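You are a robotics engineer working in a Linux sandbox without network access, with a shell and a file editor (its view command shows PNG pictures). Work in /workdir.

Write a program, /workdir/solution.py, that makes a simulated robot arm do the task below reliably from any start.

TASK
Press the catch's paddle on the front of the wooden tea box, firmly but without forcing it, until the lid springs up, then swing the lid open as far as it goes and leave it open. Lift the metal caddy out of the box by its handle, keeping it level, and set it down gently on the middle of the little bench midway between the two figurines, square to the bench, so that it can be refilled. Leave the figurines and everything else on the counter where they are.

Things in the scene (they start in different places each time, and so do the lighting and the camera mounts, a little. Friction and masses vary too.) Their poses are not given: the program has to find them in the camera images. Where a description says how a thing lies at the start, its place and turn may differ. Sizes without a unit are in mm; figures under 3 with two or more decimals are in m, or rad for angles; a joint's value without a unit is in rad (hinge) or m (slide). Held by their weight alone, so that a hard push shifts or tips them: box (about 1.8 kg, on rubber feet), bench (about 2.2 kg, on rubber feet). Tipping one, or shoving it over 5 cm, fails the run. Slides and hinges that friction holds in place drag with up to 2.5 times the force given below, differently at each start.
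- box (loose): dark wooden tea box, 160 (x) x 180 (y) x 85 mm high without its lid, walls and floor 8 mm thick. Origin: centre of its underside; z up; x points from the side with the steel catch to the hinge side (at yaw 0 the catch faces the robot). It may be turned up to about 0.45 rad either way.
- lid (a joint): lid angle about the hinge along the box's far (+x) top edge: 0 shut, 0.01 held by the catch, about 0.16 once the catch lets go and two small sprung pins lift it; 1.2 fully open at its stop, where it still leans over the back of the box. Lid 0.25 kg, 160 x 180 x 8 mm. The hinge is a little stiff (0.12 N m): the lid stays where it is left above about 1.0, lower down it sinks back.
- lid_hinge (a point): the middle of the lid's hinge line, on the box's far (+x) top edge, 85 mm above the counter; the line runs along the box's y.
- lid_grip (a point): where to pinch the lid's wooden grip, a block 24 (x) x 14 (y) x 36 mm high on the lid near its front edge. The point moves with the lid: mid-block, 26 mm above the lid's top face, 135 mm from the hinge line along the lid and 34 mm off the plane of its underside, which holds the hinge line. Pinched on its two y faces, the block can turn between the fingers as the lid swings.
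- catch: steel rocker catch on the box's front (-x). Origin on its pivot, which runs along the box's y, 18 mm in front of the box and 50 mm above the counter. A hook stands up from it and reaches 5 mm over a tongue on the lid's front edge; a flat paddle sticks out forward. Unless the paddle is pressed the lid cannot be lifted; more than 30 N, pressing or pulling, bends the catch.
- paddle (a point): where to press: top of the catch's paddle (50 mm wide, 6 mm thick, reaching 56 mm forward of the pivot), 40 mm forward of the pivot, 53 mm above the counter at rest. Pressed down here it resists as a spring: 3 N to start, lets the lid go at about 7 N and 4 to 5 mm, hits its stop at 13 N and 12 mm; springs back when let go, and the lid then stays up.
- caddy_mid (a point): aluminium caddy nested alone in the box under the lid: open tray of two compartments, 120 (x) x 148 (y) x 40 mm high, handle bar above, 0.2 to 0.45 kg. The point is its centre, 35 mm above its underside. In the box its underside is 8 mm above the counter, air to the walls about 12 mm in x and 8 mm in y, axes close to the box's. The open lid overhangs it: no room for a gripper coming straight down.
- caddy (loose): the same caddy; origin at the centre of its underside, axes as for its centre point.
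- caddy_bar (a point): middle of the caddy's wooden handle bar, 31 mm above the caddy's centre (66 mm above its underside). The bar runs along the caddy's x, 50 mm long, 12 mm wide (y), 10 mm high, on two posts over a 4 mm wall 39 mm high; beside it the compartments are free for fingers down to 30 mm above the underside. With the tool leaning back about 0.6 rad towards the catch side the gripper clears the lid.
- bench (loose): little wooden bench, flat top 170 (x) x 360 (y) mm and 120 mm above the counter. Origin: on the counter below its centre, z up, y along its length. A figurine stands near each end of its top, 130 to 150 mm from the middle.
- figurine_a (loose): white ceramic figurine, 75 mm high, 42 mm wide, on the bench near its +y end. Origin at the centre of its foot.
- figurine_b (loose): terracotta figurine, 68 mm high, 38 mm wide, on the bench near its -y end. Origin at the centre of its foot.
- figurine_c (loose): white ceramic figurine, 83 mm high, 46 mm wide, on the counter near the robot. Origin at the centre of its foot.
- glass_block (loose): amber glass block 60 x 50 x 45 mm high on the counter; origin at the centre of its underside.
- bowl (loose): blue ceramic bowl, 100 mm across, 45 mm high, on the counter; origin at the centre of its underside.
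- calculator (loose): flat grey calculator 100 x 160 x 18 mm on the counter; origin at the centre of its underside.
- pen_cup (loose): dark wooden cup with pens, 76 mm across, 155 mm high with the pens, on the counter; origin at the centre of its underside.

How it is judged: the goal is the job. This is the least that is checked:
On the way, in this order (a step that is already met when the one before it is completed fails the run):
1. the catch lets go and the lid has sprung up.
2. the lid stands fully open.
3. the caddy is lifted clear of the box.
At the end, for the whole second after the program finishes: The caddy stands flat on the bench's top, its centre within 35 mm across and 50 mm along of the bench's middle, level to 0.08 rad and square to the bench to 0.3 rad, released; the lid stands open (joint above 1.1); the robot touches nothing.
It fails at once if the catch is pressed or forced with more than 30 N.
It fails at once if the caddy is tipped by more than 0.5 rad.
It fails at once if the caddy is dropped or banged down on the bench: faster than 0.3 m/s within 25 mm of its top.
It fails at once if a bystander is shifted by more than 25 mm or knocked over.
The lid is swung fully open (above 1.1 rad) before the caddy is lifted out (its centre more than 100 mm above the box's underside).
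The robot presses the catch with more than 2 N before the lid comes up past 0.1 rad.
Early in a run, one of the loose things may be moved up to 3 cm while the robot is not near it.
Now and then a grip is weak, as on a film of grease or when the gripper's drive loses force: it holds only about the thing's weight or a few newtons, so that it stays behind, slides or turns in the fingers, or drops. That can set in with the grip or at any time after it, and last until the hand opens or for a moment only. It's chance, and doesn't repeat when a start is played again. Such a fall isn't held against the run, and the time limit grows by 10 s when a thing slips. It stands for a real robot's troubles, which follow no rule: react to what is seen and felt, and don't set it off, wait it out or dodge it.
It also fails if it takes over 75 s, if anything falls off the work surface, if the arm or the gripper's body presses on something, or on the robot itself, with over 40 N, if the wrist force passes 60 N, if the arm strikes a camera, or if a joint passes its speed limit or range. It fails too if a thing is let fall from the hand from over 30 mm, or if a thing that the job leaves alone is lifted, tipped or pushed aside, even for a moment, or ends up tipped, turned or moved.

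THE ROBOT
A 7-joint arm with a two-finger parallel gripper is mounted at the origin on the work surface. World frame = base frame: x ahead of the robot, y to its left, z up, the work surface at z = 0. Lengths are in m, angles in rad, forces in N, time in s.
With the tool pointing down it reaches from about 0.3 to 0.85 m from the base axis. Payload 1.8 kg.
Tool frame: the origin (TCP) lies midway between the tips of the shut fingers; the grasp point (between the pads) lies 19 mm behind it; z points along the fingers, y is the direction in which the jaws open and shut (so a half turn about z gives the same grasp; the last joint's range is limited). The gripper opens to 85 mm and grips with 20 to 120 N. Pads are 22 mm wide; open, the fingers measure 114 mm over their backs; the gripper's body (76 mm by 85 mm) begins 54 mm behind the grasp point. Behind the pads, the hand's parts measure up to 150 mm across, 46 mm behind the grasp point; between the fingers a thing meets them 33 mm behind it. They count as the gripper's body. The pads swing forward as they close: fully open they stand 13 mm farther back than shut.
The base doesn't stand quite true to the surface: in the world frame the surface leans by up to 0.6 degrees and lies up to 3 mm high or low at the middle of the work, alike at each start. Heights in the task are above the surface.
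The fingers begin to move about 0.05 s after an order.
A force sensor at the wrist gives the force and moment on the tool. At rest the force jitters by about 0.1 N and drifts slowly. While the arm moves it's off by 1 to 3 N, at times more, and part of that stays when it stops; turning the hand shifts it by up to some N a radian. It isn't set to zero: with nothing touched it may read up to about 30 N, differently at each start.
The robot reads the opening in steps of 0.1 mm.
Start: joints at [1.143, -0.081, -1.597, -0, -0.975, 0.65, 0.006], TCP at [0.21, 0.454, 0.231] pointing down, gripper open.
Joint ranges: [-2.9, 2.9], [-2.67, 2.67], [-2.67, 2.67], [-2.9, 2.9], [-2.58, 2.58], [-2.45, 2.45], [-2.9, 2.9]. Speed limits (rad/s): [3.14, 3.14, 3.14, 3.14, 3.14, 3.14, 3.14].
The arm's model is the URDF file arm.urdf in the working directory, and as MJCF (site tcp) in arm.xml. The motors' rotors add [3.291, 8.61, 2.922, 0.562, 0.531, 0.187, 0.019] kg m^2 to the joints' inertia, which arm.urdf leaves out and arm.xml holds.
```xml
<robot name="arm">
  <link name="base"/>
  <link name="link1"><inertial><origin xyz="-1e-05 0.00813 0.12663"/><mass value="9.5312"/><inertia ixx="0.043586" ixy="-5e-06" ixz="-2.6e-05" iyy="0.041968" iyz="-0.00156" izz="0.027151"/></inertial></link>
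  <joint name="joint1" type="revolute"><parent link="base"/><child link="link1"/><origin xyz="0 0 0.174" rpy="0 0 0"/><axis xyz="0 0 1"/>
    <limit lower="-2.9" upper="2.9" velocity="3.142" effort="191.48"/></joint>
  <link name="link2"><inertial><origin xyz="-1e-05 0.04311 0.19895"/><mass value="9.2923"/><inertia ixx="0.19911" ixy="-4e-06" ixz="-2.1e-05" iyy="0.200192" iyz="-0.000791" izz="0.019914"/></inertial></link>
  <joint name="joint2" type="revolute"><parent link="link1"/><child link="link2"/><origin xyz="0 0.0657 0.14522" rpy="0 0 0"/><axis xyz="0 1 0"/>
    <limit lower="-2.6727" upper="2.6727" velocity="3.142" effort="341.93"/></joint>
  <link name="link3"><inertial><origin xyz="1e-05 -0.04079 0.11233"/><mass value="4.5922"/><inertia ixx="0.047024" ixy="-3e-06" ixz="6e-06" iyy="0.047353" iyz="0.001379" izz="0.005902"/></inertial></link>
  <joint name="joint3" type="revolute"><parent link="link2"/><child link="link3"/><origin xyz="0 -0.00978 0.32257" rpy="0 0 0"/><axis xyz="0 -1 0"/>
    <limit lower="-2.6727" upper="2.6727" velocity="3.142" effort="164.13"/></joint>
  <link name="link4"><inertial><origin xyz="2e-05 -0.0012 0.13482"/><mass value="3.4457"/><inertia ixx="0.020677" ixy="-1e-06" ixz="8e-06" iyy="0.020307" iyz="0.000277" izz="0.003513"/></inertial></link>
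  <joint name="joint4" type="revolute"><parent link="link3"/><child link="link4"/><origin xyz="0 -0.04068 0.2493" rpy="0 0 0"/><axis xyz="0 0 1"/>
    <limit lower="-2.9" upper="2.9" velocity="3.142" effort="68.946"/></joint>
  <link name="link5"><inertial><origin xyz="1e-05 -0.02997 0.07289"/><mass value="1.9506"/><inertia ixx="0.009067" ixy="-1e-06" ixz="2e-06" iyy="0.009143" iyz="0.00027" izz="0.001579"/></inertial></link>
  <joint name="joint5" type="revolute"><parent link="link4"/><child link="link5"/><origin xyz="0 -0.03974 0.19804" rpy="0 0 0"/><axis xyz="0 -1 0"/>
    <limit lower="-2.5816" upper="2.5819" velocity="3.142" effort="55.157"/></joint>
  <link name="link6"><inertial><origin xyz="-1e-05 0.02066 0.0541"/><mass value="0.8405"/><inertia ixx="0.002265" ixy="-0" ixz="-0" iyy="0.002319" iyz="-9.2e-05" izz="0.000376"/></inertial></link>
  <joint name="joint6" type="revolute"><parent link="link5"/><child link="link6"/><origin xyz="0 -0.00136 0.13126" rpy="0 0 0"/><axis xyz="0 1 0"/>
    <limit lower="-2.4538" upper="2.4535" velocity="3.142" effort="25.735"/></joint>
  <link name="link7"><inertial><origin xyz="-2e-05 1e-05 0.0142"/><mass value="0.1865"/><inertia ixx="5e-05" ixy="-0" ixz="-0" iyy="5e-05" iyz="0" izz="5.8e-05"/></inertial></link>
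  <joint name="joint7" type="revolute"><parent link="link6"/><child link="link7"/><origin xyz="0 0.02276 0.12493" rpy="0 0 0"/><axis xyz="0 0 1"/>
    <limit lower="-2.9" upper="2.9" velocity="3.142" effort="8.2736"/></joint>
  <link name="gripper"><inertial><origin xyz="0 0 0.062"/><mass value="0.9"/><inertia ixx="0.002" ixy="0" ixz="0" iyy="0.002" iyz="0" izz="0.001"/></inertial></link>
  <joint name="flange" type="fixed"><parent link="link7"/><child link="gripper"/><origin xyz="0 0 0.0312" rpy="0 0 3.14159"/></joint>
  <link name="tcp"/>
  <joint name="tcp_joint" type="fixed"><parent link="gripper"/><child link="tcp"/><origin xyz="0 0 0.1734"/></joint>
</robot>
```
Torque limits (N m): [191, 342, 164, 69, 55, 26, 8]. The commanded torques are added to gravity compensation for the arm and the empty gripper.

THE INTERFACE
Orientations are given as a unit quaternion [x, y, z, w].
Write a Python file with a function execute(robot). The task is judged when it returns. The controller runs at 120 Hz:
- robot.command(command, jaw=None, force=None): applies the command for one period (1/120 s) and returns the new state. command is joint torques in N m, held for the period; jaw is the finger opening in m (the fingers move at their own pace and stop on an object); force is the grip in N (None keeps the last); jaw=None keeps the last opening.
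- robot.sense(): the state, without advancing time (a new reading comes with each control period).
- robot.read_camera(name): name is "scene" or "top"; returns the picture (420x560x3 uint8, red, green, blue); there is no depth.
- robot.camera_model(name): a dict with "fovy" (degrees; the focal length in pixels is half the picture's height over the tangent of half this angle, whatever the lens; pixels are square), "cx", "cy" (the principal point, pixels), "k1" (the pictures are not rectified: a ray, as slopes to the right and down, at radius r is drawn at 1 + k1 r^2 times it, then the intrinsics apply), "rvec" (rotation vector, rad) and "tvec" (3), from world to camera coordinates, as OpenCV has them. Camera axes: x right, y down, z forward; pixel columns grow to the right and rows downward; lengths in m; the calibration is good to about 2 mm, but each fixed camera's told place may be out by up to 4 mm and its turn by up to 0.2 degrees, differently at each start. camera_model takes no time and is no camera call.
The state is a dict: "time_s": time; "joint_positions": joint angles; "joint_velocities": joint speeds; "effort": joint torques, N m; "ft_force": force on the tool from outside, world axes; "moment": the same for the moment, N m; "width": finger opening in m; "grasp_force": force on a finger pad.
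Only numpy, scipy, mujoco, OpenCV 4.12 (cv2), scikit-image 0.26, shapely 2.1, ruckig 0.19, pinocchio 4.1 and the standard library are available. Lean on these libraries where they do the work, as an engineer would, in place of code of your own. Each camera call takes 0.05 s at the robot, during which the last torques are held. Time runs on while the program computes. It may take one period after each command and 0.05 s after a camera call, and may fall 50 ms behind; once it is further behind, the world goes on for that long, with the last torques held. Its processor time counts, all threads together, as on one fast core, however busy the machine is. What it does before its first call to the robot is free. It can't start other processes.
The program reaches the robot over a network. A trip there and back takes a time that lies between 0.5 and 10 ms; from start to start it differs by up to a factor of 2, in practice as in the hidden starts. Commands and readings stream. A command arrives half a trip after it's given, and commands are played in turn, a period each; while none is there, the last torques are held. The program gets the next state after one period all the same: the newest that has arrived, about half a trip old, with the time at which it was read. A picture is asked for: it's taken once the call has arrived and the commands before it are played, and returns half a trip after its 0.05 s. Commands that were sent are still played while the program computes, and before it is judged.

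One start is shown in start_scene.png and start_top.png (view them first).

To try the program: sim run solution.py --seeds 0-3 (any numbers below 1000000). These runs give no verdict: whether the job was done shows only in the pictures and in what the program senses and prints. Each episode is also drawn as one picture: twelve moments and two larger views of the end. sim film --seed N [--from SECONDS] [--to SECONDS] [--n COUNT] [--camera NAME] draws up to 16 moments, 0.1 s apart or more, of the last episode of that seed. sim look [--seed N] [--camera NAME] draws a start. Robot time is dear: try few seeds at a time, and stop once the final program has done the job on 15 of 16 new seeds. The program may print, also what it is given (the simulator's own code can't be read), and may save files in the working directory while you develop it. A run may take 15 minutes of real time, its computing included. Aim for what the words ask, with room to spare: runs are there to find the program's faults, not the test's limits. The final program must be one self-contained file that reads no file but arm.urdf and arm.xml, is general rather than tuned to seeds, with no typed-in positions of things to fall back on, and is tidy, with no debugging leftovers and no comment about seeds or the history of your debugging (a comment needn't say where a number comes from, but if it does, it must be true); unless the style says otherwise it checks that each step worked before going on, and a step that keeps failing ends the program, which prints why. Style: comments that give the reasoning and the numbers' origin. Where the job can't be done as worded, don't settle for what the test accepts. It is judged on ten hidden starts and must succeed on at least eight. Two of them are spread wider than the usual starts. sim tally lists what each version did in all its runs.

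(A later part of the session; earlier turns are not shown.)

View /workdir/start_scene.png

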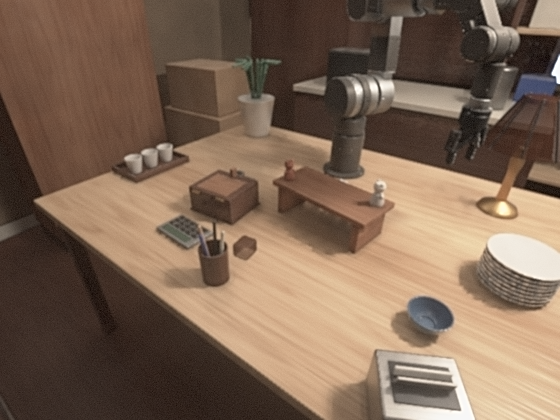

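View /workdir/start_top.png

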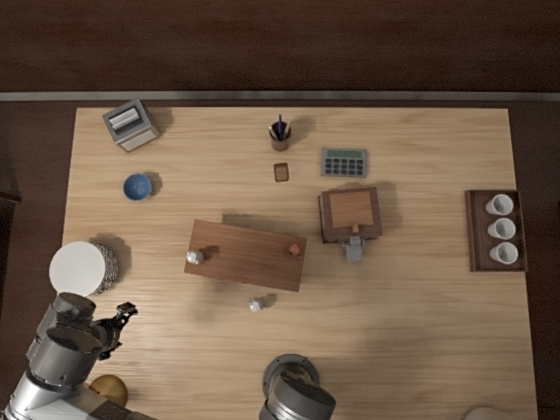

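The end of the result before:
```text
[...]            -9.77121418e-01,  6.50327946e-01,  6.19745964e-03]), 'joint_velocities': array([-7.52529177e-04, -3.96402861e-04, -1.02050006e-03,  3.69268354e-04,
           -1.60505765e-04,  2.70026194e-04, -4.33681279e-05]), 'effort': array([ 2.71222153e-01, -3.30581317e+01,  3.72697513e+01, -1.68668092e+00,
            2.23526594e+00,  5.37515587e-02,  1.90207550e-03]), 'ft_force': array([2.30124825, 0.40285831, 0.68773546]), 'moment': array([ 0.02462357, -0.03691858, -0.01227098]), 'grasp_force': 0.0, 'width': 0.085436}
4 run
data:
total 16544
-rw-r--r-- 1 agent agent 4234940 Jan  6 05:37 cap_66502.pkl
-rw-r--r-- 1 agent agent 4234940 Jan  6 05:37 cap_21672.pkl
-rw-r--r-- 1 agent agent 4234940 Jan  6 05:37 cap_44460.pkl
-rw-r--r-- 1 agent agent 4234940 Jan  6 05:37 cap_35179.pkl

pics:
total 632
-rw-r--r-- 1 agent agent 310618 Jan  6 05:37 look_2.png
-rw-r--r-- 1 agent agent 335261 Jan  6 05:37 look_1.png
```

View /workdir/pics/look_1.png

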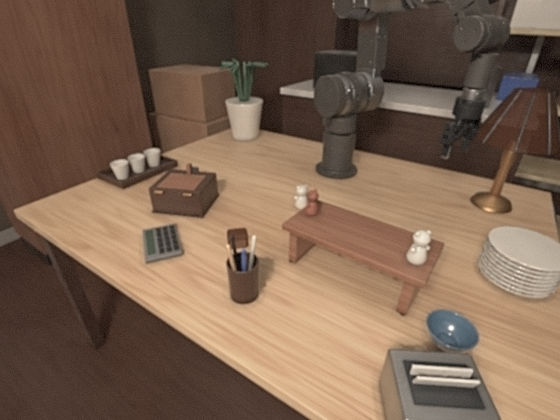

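```bash
cd /workdir; i=0; for f in $(ls -tr data/cap_*.pkl); do mv $f data/s$i.pkl; i=$((i+1)); done
mkdir -p looks; for s in $(seq 0 23); do for c in scene top; do p=$(sim look --seed $s --camera $c | awk '{print $2}'); mv $p looks/${c}_$s.png; done; done
python - <<'E'
import cv2,numpy as np,pickle
for c,box in (('top',(100,380,120,480)),('scene',(120,360,110,490))):
    ims=[cv2.imread(f'looks/{c}_{s}.png')[box[0]:box[1],box[2]:box[3]] for s in range(24)]
    cv2.imwrite(f'pics/m_{c}.png',np.vstack([np.hstack(ims[r*5:r*5+5]) for r in range(4)]))
for s in range(4):
    d=pickle.load(open(f'data/s{s}.pkl','rb'))
    for c in('scene','top'):
        m=d[c+'_model'];R=cv2.Rodrigues(m['rvec'])[0];print(c,-R.T@m['tvec'],R[2], np.std(d[c][0].astype(float)-d[c][1])/1.41, np.abs(cv2.imread(f'looks/{c}_{s}.png')[...,::-1].astype(float)-d[c][0]).mean())
E
```

View /workdir/pics/m_top.png

View /workdir/pics/m_scene.png

```text
scene [1.22710132 0.50304425 0.57456801] [-0.71244233 -0.47496741 -0.51655772] 2.642110080547761 30.731401643990928
top [0.3343807  0.04223751 1.23999606] [ 0.19307445 -0.00339474 -0.98117824] 2.360360073040684 22.88013180272109
scene [1.24350594 0.5137683  0.60000184] [-0.69258915 -0.49345361 -0.52614048] 3.0467708081560683 31.65642857142857
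top [0.35728573 0.04323944 1.24457142] [ 0.15867263  0.00840201 -0.9872955 ] 2.246985352425494 25.071825396825396
scene [1.22490132 0.52514701 0.6109483 ] [-0.68789907 -0.49228724 -0.5333368 ] 2.901579824795553 20.57640731292517
top [0.34958167 0.03235496 1.21748984] [ 0.18497971 -0.00574429 -0.98272555] 2.224615254304501 16.38269132653061
scene [1.24494144 0.52965742 0.59883669] [-0.6864395  -0.50795154 -0.52037106] 2.902590910868301 18.630059523809525
top [0.34403379 0.06015815 1.24309154] [ 0.1877635  -0.0278764  -0.98181861] 2.1516277023050527 19.788679138321996
```

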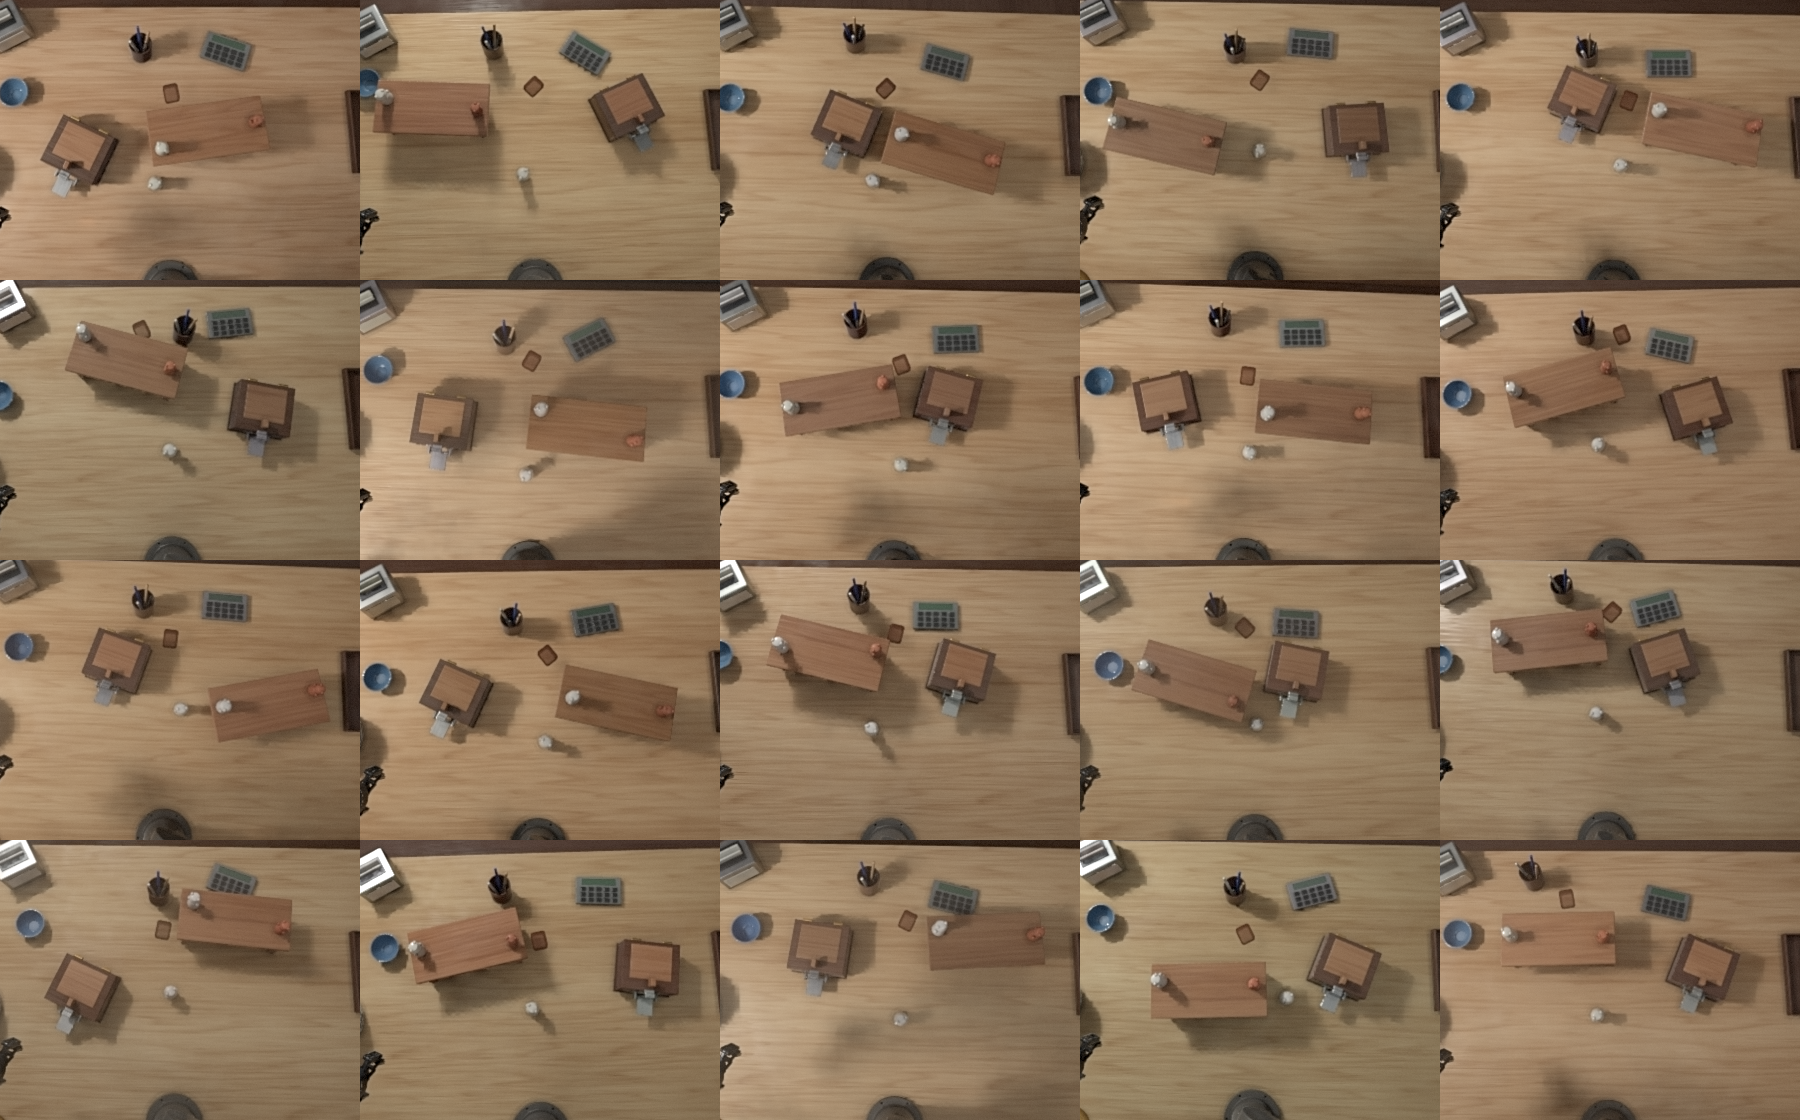

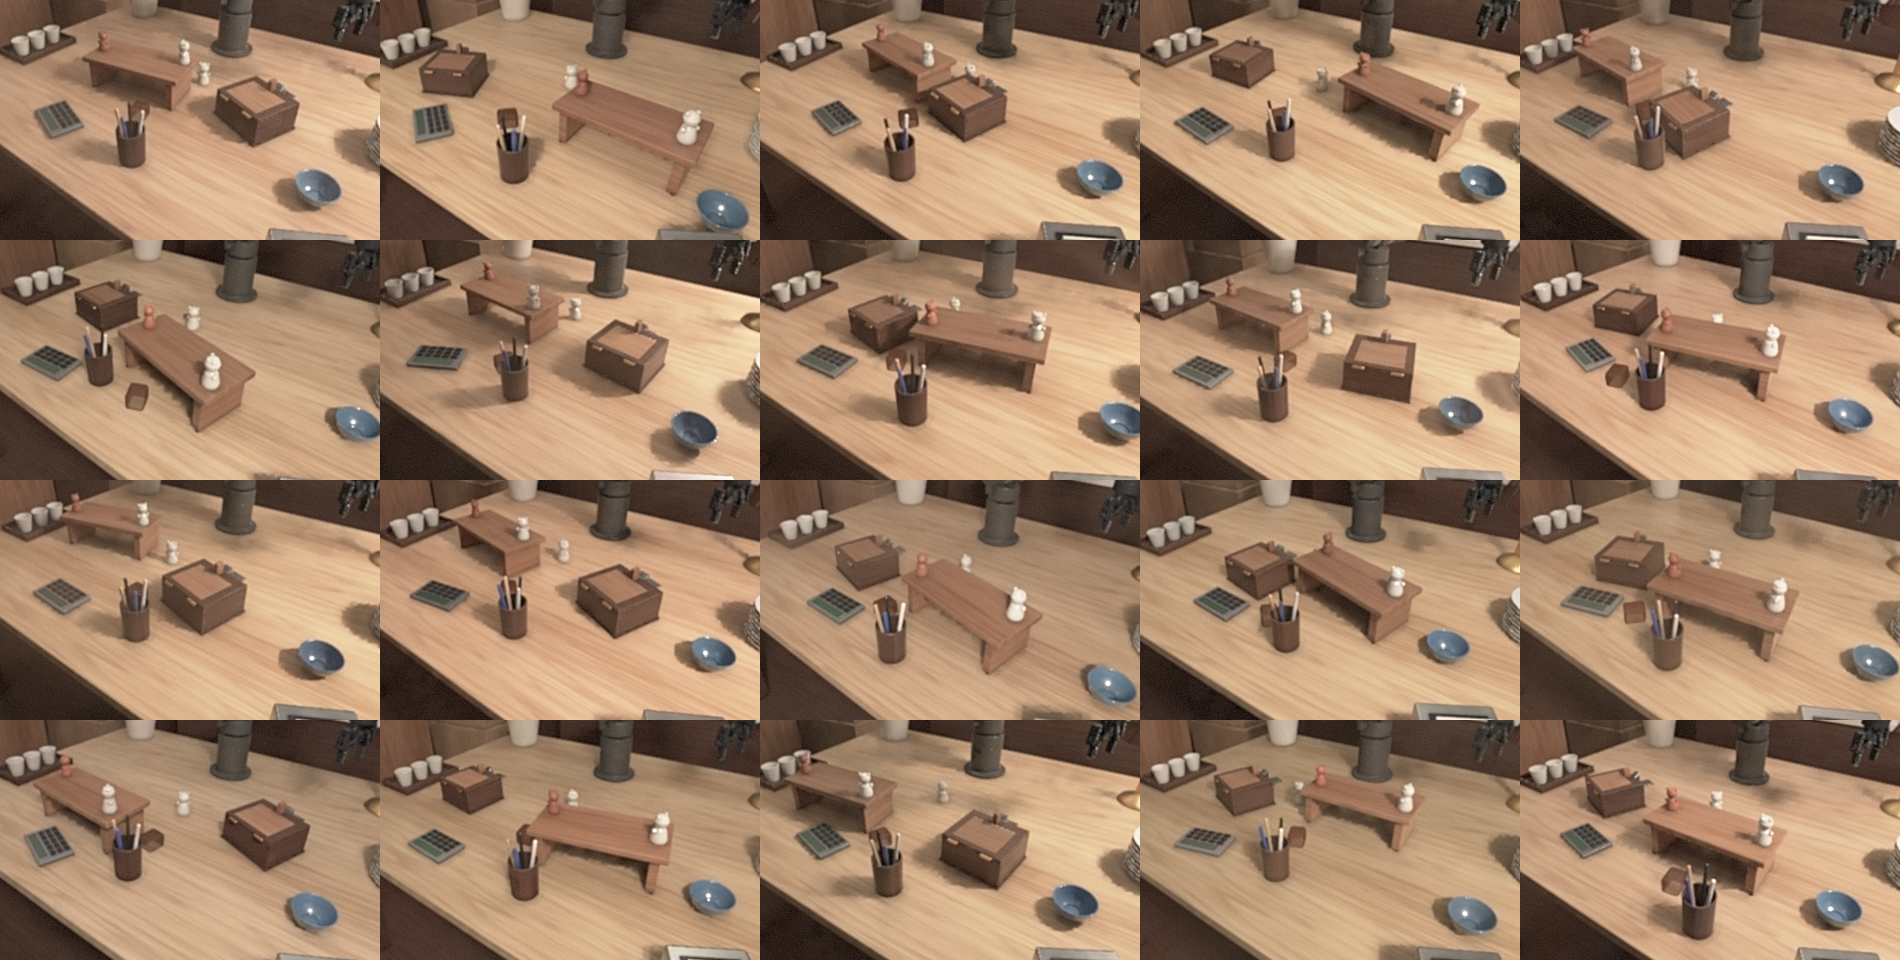

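```bash
cd /workdir; python - <<'E'
import cv2,numpy as np,pickle
D=[pickle.load(open(f'data/s{s}.pkl','rb')) for s in range(4)]
for d in D:
    e=[np.abs(cv2.imread(f'looks/top_{s}.png')[...,::-1].astype(float)-d['top'][0]).mean() for s in range(4)]
    print(e); pickle.dump(d,open(f'data/s{int(np.argmin(e))}.pkl','wb'))
D=[pickle.load(open(f'data/s{s}.pkl','rb')) for s in range(4)]
ct=[(200,252),(387,210),(247,226),(396,232)];cs=[(367,228),(184,192),(317,226),(212,182)]
rows=[]
for c,C in(('top',ct),('scene',cs)):
    r=[]
    for d,(x,y) in zip(D,C):
        im=np.mean(d[c],0)[y-52:y+52,x-52:x+52,::-1]
        im=255*(im/255)**0.75
        r.append(cv2.resize(im,None,fx=4.7,fy=4.7,interpolation=cv2.INTER_CUBIC))
    rows.append(np.hstack(r))
cv2.imwrite('pics/z.png',np.vstack(rows))
E
```

View /workdir/pics/z.png

```text
[np.float64(22.88013180272109), np.float64(2.399091553287982), np.float64(23.415820578231294), np.float64(25.065257936507937)]
[np.float64(20.764285714285716), np.float64(25.071825396825396), np.float64(19.766935941043084), np.float64(2.3155399659863947)]
[np.float64(2.3125694444444442), np.float64(22.882237811791384), np.float64(16.38269132653061), np.float64(20.773511904761904)]
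[np.float64(16.378164682539683), np.float64(23.420214002267574), np.float64(2.254511054421769), np.float64(19.788679138321996)]
[ WARN:0@0.267] global loadsave.cpp:1063 imwrite_ Unsupported depth image for selected encoder is fallbacked to CV_8U.
```

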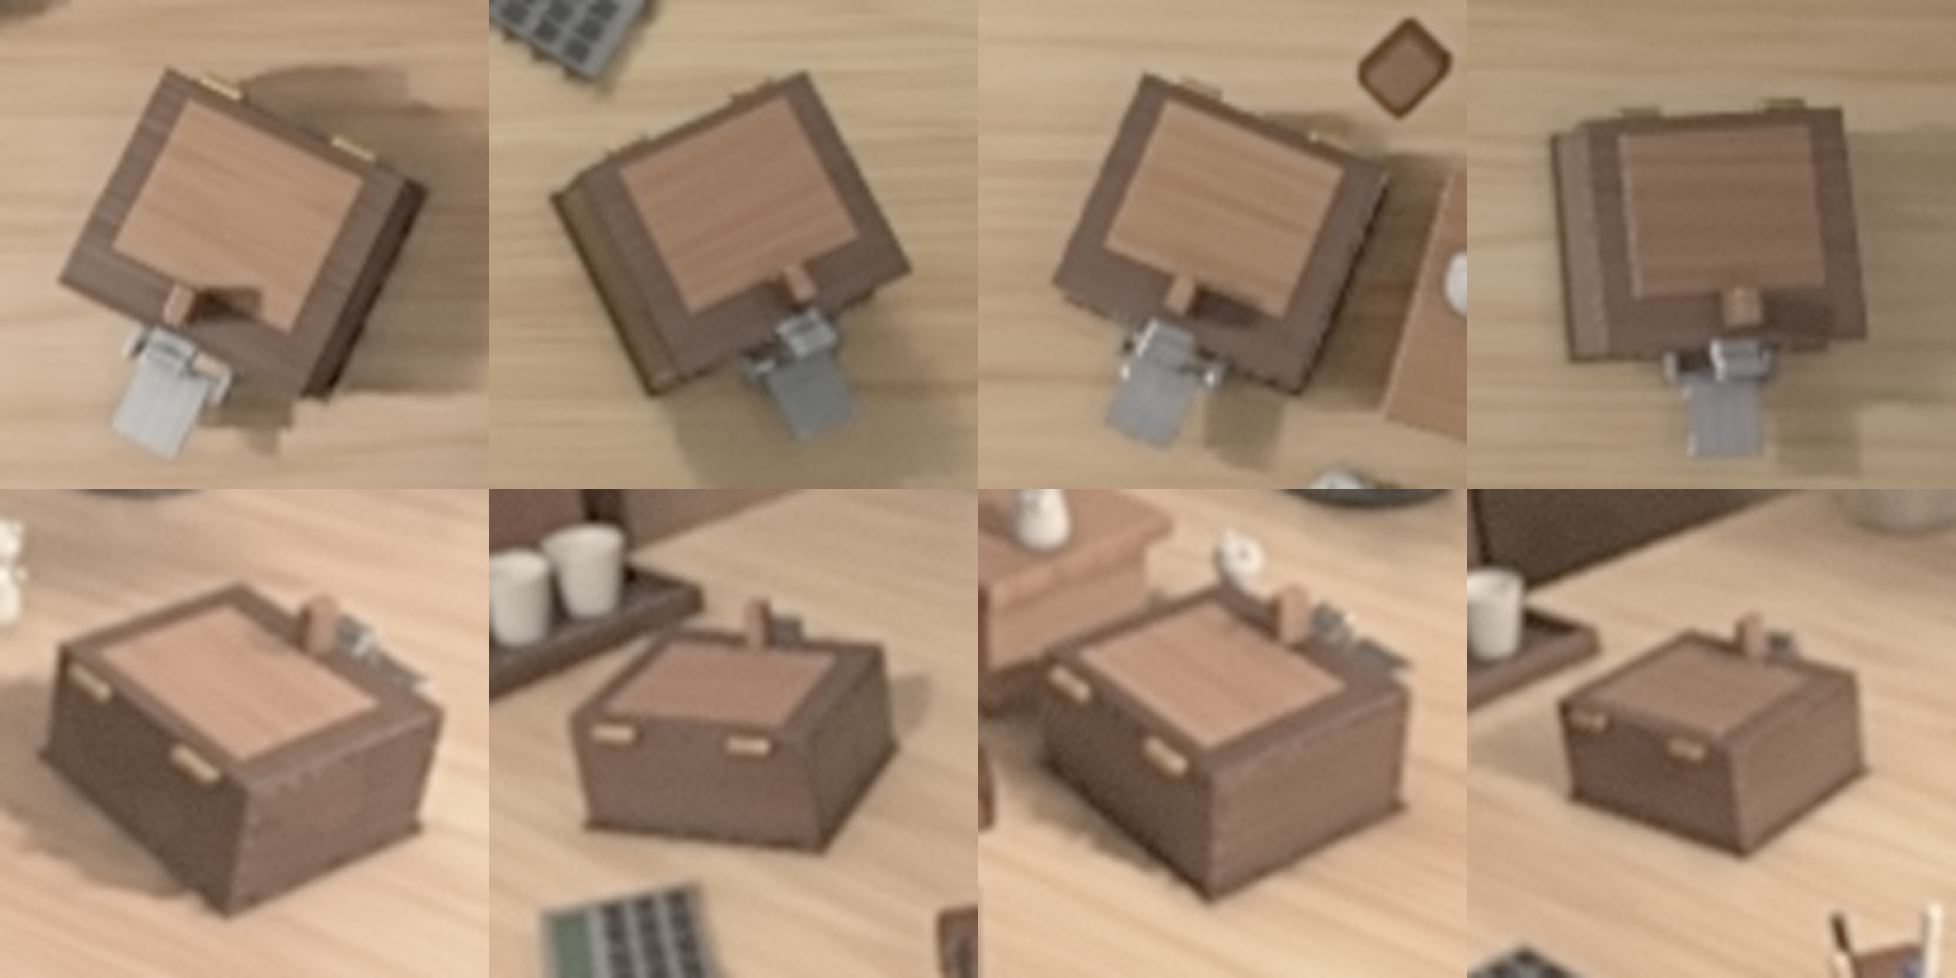

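```bash
cd /workdir; cat > dev/ident.py <<'E'
import numpy as np, pickle, mujoco, time
m=mujoco.MjModel.from_xml_path('arm.xml'); m.opt.gravity[:]=0; d=mujoco.MjData(m)
def execute(robot):
    s=robot.sense(); q0=s['joint_positions'].copy(); log=[]; rng=np.random.default_rng(0)
    qa=np.array([0.6,-0.05,-1.45,0,-0.95,0.72,0.0])
    qb=np.array([0.0,0.15,-1.3,0.5,-0.6,0.5,0.7])
    qc=qb+np.array([.08,-.08,.08,.1,.1,.1,.1])
    segs=[(q0,q0,.3,0),(q0,qa,1.5,0),(qa,qa,.5,0),(qa,qb,1.5,0),(qb,qb,.5,0),(qb,qc,2.5,0),(qc,qa,3,1),(qa,qa,.7,0)]
    M=np.zeros((7,7)); w=9.
    for a,b,T,ex in segs:
        n=int(T*120); e=np.zeros(7)
        for i in range(n):
            u=i/n; p=a+(b-a)*(10*u**3-15*u**4+6*u**5); v=(b-a)*30*u*u*(1-u)**2/T; ac=(b-a)*60*u*(1-u)*(1-2*u)/T/T
            d.qpos[:]=s['joint_positions']; d.qvel[:]=v; mujoco.mj_forward(m,d); 
            M=np.array([ (lambda r,x:(mujoco.mj_mulM(m,d,r,x),r)[1])(np.zeros(7),x) for x in np.eye(7)])
            W=np.array([w,w,w,w*1.3,w*1.3,w*1.5,w*2])
            tau=M@(ac+1.4*W*(v-s['joint_velocities'])+W*W*(p-s['joint_positions']))+d.qfrc_bias
            if ex and i%3==0: e=rng.choice([-1,1],7)*np.array([6,10,5,1.5,1.2,.5,.1])
            tau=tau+e
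            t0=s['time_s']
            s=robot.command(tau, jaw=0.0 if ex else 0.085)
            log.append(dict(s,tau=tau,p=p,v=v))
    pickle.dump(log,open('/workdir/data/ident.pkl','wb'))
E
sim run dev/ident.py --seeds 0
cat > dev/plot.py <<'E'
import cv2,numpy as np
COL=[(200,0,0),(0,140,0),(0,0,220),(0,150,200),(160,0,160),(150,150,0),(0,0,0)]
def plot(fn,panels,W=900,H=170,cols=2):
    ims=[]
    for title,t,Y in panels:
        Y=np.asarray(Y,float); Y=Y.reshape(len(t),-1); t=np.asarray(t)
        im=np.full((H,W,3),255,np.uint8); lo,hi=np.nanmin(Y),np.nanmax(Y); hi=max(hi,lo+1e-9)
        X=(t-t.min())/(t.max()-t.min())*(W-70)+65
        if lo<0<hi: y=int(H-15-(0-lo)/(hi-lo)*(H-30)); cv2.line(im,(65,y),(W,y),(200,200,200))
        for x in np.linspace(t.min(),t.max(),11):
            px=int((x-t.min())/(t.max()-t.min())*(W-70)+65); cv2.line(im,(px,15),(px,H-15),(230,230,230)); cv2.putText(im,'%.4g'%x,(px-15,H-2),0,.35,(0,0,0))
        for k in range(Y.shape[1]):
            cv2.polylines(im,[np.int32(np.c_[X,H-15-(Y[:,k]-lo)/(hi-lo)*(H-30)]*16)],False,COL[k%7],1,cv2.LINE_AA,4)
        cv2.putText(im,title,(70,12),0,.45,(0,0,0)); cv2.putText(im,'%.3g'%hi,(0,20),0,.4,(0,0,0)); cv2.putText(im,'%.3g'%lo,(0,H-15),0,.4,(0,0,0))
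        ims.append(im)
    while len(ims)%cols: ims.append(np.full((H,W,3),255,np.uint8))
    cv2.imwrite(fn,np.vstack([np.hstack(ims[i:i+cols]) for i in range(0,len(ims),cols)]))
E
cat > dev/a1.py <<'E'
import pickle,numpy as np,mujoco,sys
sys.path.insert(0,'dev'); from plot import plot
L=pickle.load(open('data/ident.pkl','rb')); A={k:np.array([l[k] for l in L]) for k in L[0]}
m=mujoco.MjModel.from_xml_path('arm.xml'); d=mujoco.MjData(m); G=[]
for q in A['joint_positions']:
    d.qpos[:]=q; mujoco.mj_forward(m,d); G.append(d.qfrc_bias.copy())
G=np.array(G); t=A['time_s']; print(np.unique(np.round(np.diff(t),4),return_counts=True),G[0],t[:4])
P=[]
for j in range(7):
    P+=[(f'err{j}',t,(A['p']-A['joint_positions'])[:,j]),(f'tau, eff-G {j}',t,np.c_[A['tau'][:,j],A['effort'][:,j]-G[:,j]])]
P+=[('ft',t,A['ft_force']-A['ft_force'][0]),('w',t,A['width'])]
plot('pics/p.png',P)
E
python dev/a1.py
```

View /workdir/pics/p.png

```text
seed 0: ran (11.8 s)
  peaks (forces smoothed over 0.04 s; joint_speed as a share of its limit): {'wrist_N': 2.28, 'joint_speed': 0.27}
seed 0 drawn, picture: /workdir/pics/film_5_0.png
1 run
(array([0.0083, 0.0084]), array([839, 420])) [ 0.00000000e+00 -3.30483192e+01  3.72667579e+01 -1.72933784e+00
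  2.22867065e+00  5.40958213e-02 -4.23277243e-07] [0.0083 0.0167 0.025  0.0333]
```

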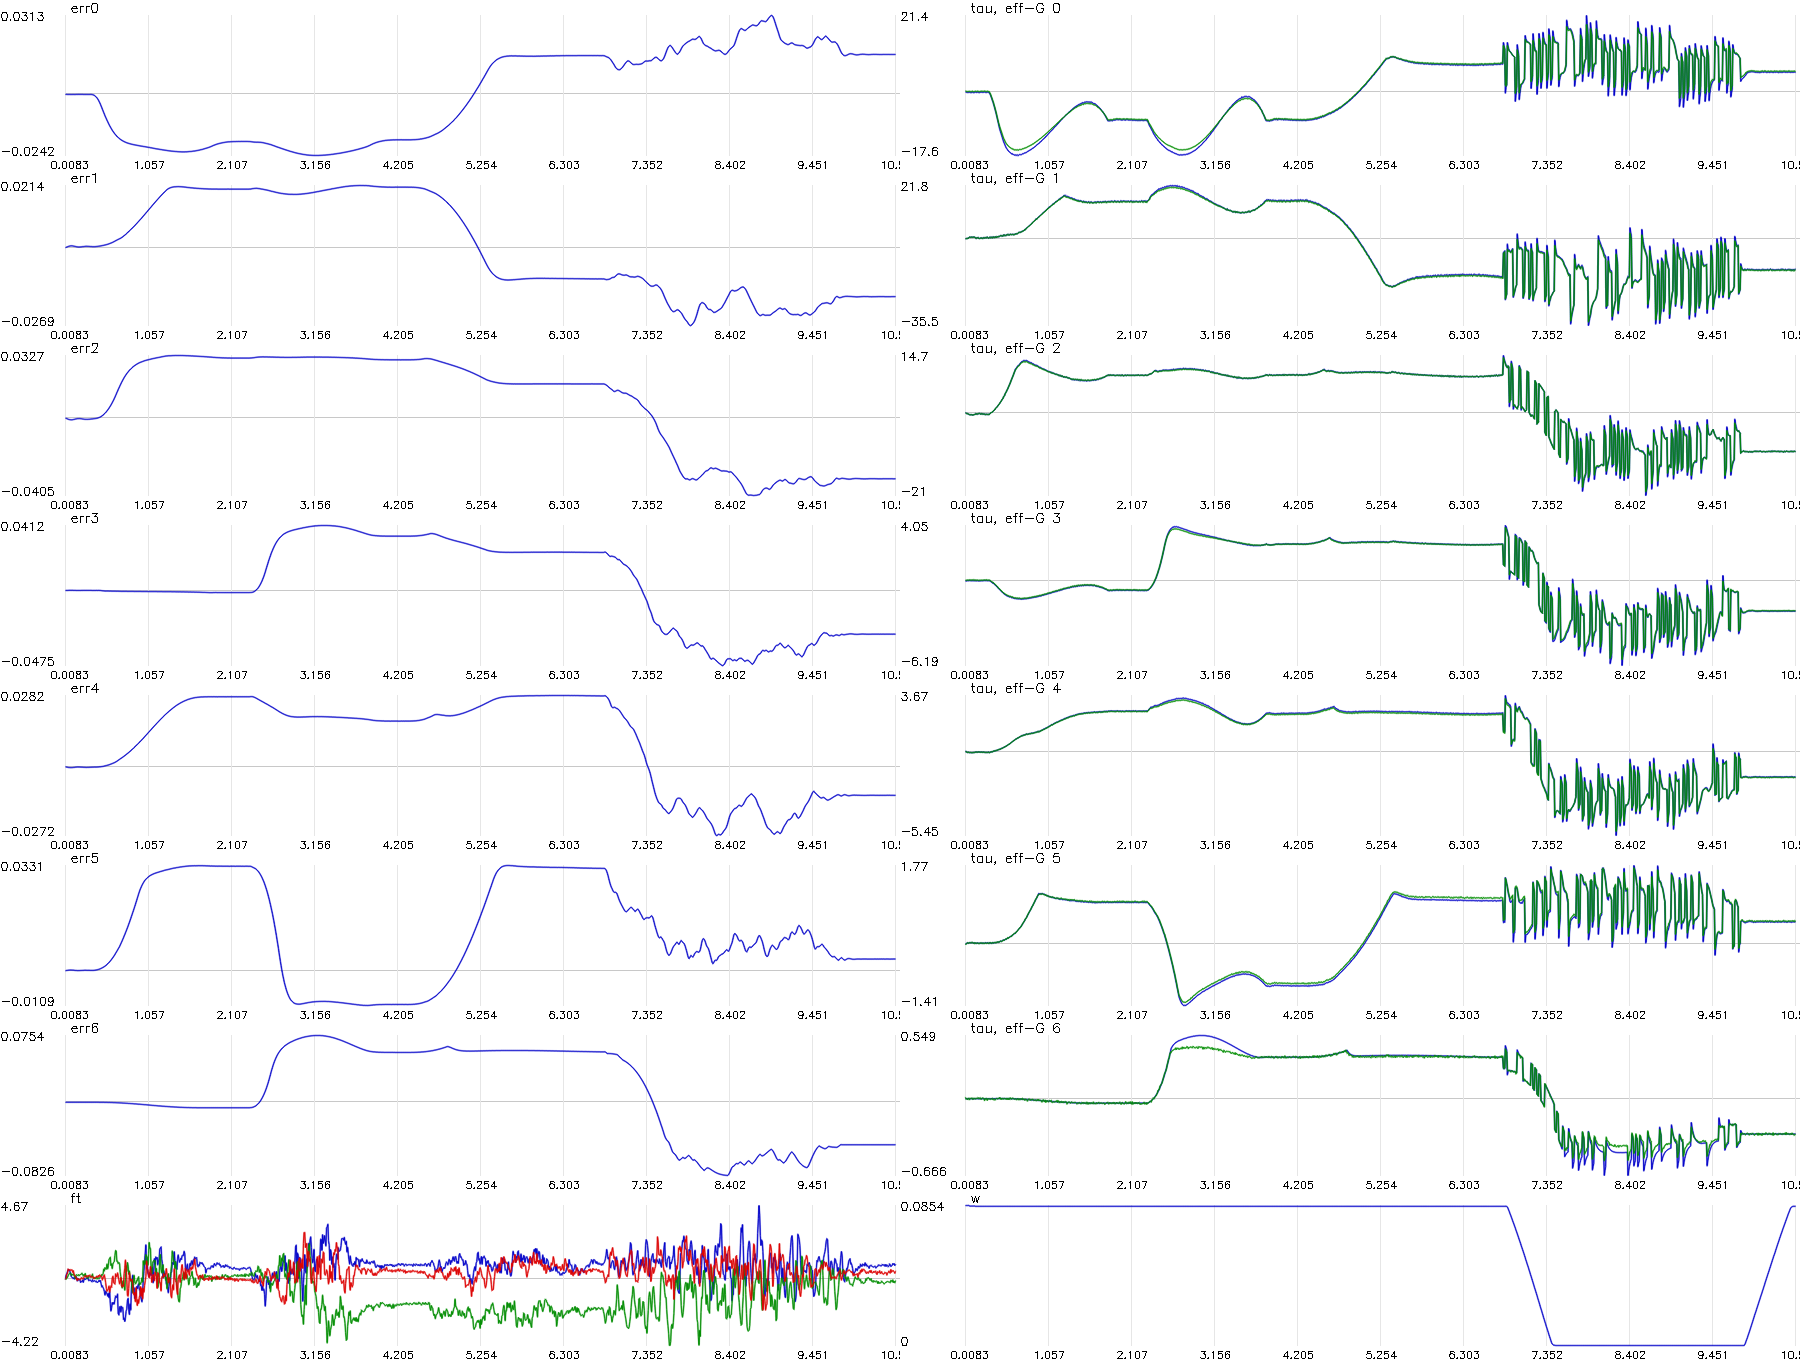

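```bash
cd /workdir; cat > dev/a2.py <<'E'
import pickle,numpy as np,mujoco,sys
from scipy.signal import savgol_filter as sg
sys.path.insert(0,'dev'); from plot import plot
L=pickle.load(open('data/ident.pkl','rb')); A={k:np.array([l[k] for l in L]) for k in L[0]}
m=mujoco.MjModel.from_xml_path('arm.xml'); d=mujoco.MjData(m); t=A['time_s'];q=A['joint_positions'];v=A['joint_velocities']
a=np.gradient(v,axis=0)*120; I=[];G=[]
for i in range(len(t)):
    d.qpos[:]=q[i]; d.qvel[:]=0;d.qacc[:]=0; mujoco.mj_inverse(m,d); g=d.qfrc_inverse.copy()
    d.qvel[:]=v[i]; d.qacc[:]=a[i]; mujoco.mj_inverse(m,d); I.append(d.qfrc_inverse-g);G.append(g)
I=np.array(I);G=np.array(G); F=A['tau']-I
P=[];sl=slice(940,1030); dq=np.gradient(q,axis=0)*120
for j in range(7):
    k=(abs(v[:,j])>.015)&(t<6.7)
    X=np.c_[np.sign(v[k,j]),v[k,j]]; c=np.linalg.lstsq(X,F[k,j],rcond=None)[0]; print(j,c,np.std(F[k,j]-X@c))
    P+=[(f'fric{j}, v',t[:816],np.c_[sg(F[:816,j],7,2),v[:816,j]/abs(v[:816,j]).max()*c[0]]),(f'v,dq,tau {j}',t[sl],np.c_[v[sl,j],dq[sl,j],A['tau'][sl,j]/abs(A['tau'][sl,j]).max()*abs(v[sl,j]).max()])]
plot('pics/p.png',P)
E
python dev/a2.py
```

View /workdir/pics/p.png

View /workdir/pics/film_5_0.png

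```text
0 [7.85871209 5.55717807] 0.2827134043104082
1 [15.66480512  6.03842905] 0.6321240962692558
2 [9.75772687 4.35551251] 0.26716570398473977
3 [2.70103843 1.34652164] 0.03746901728294238
4 [2.52176221 1.1700269 ] 0.046109669918697485
5 [0.95445105 0.41364578] 0.021450534183085554
6 [0.36123738 0.22077879] 0.0012613375168406007
```

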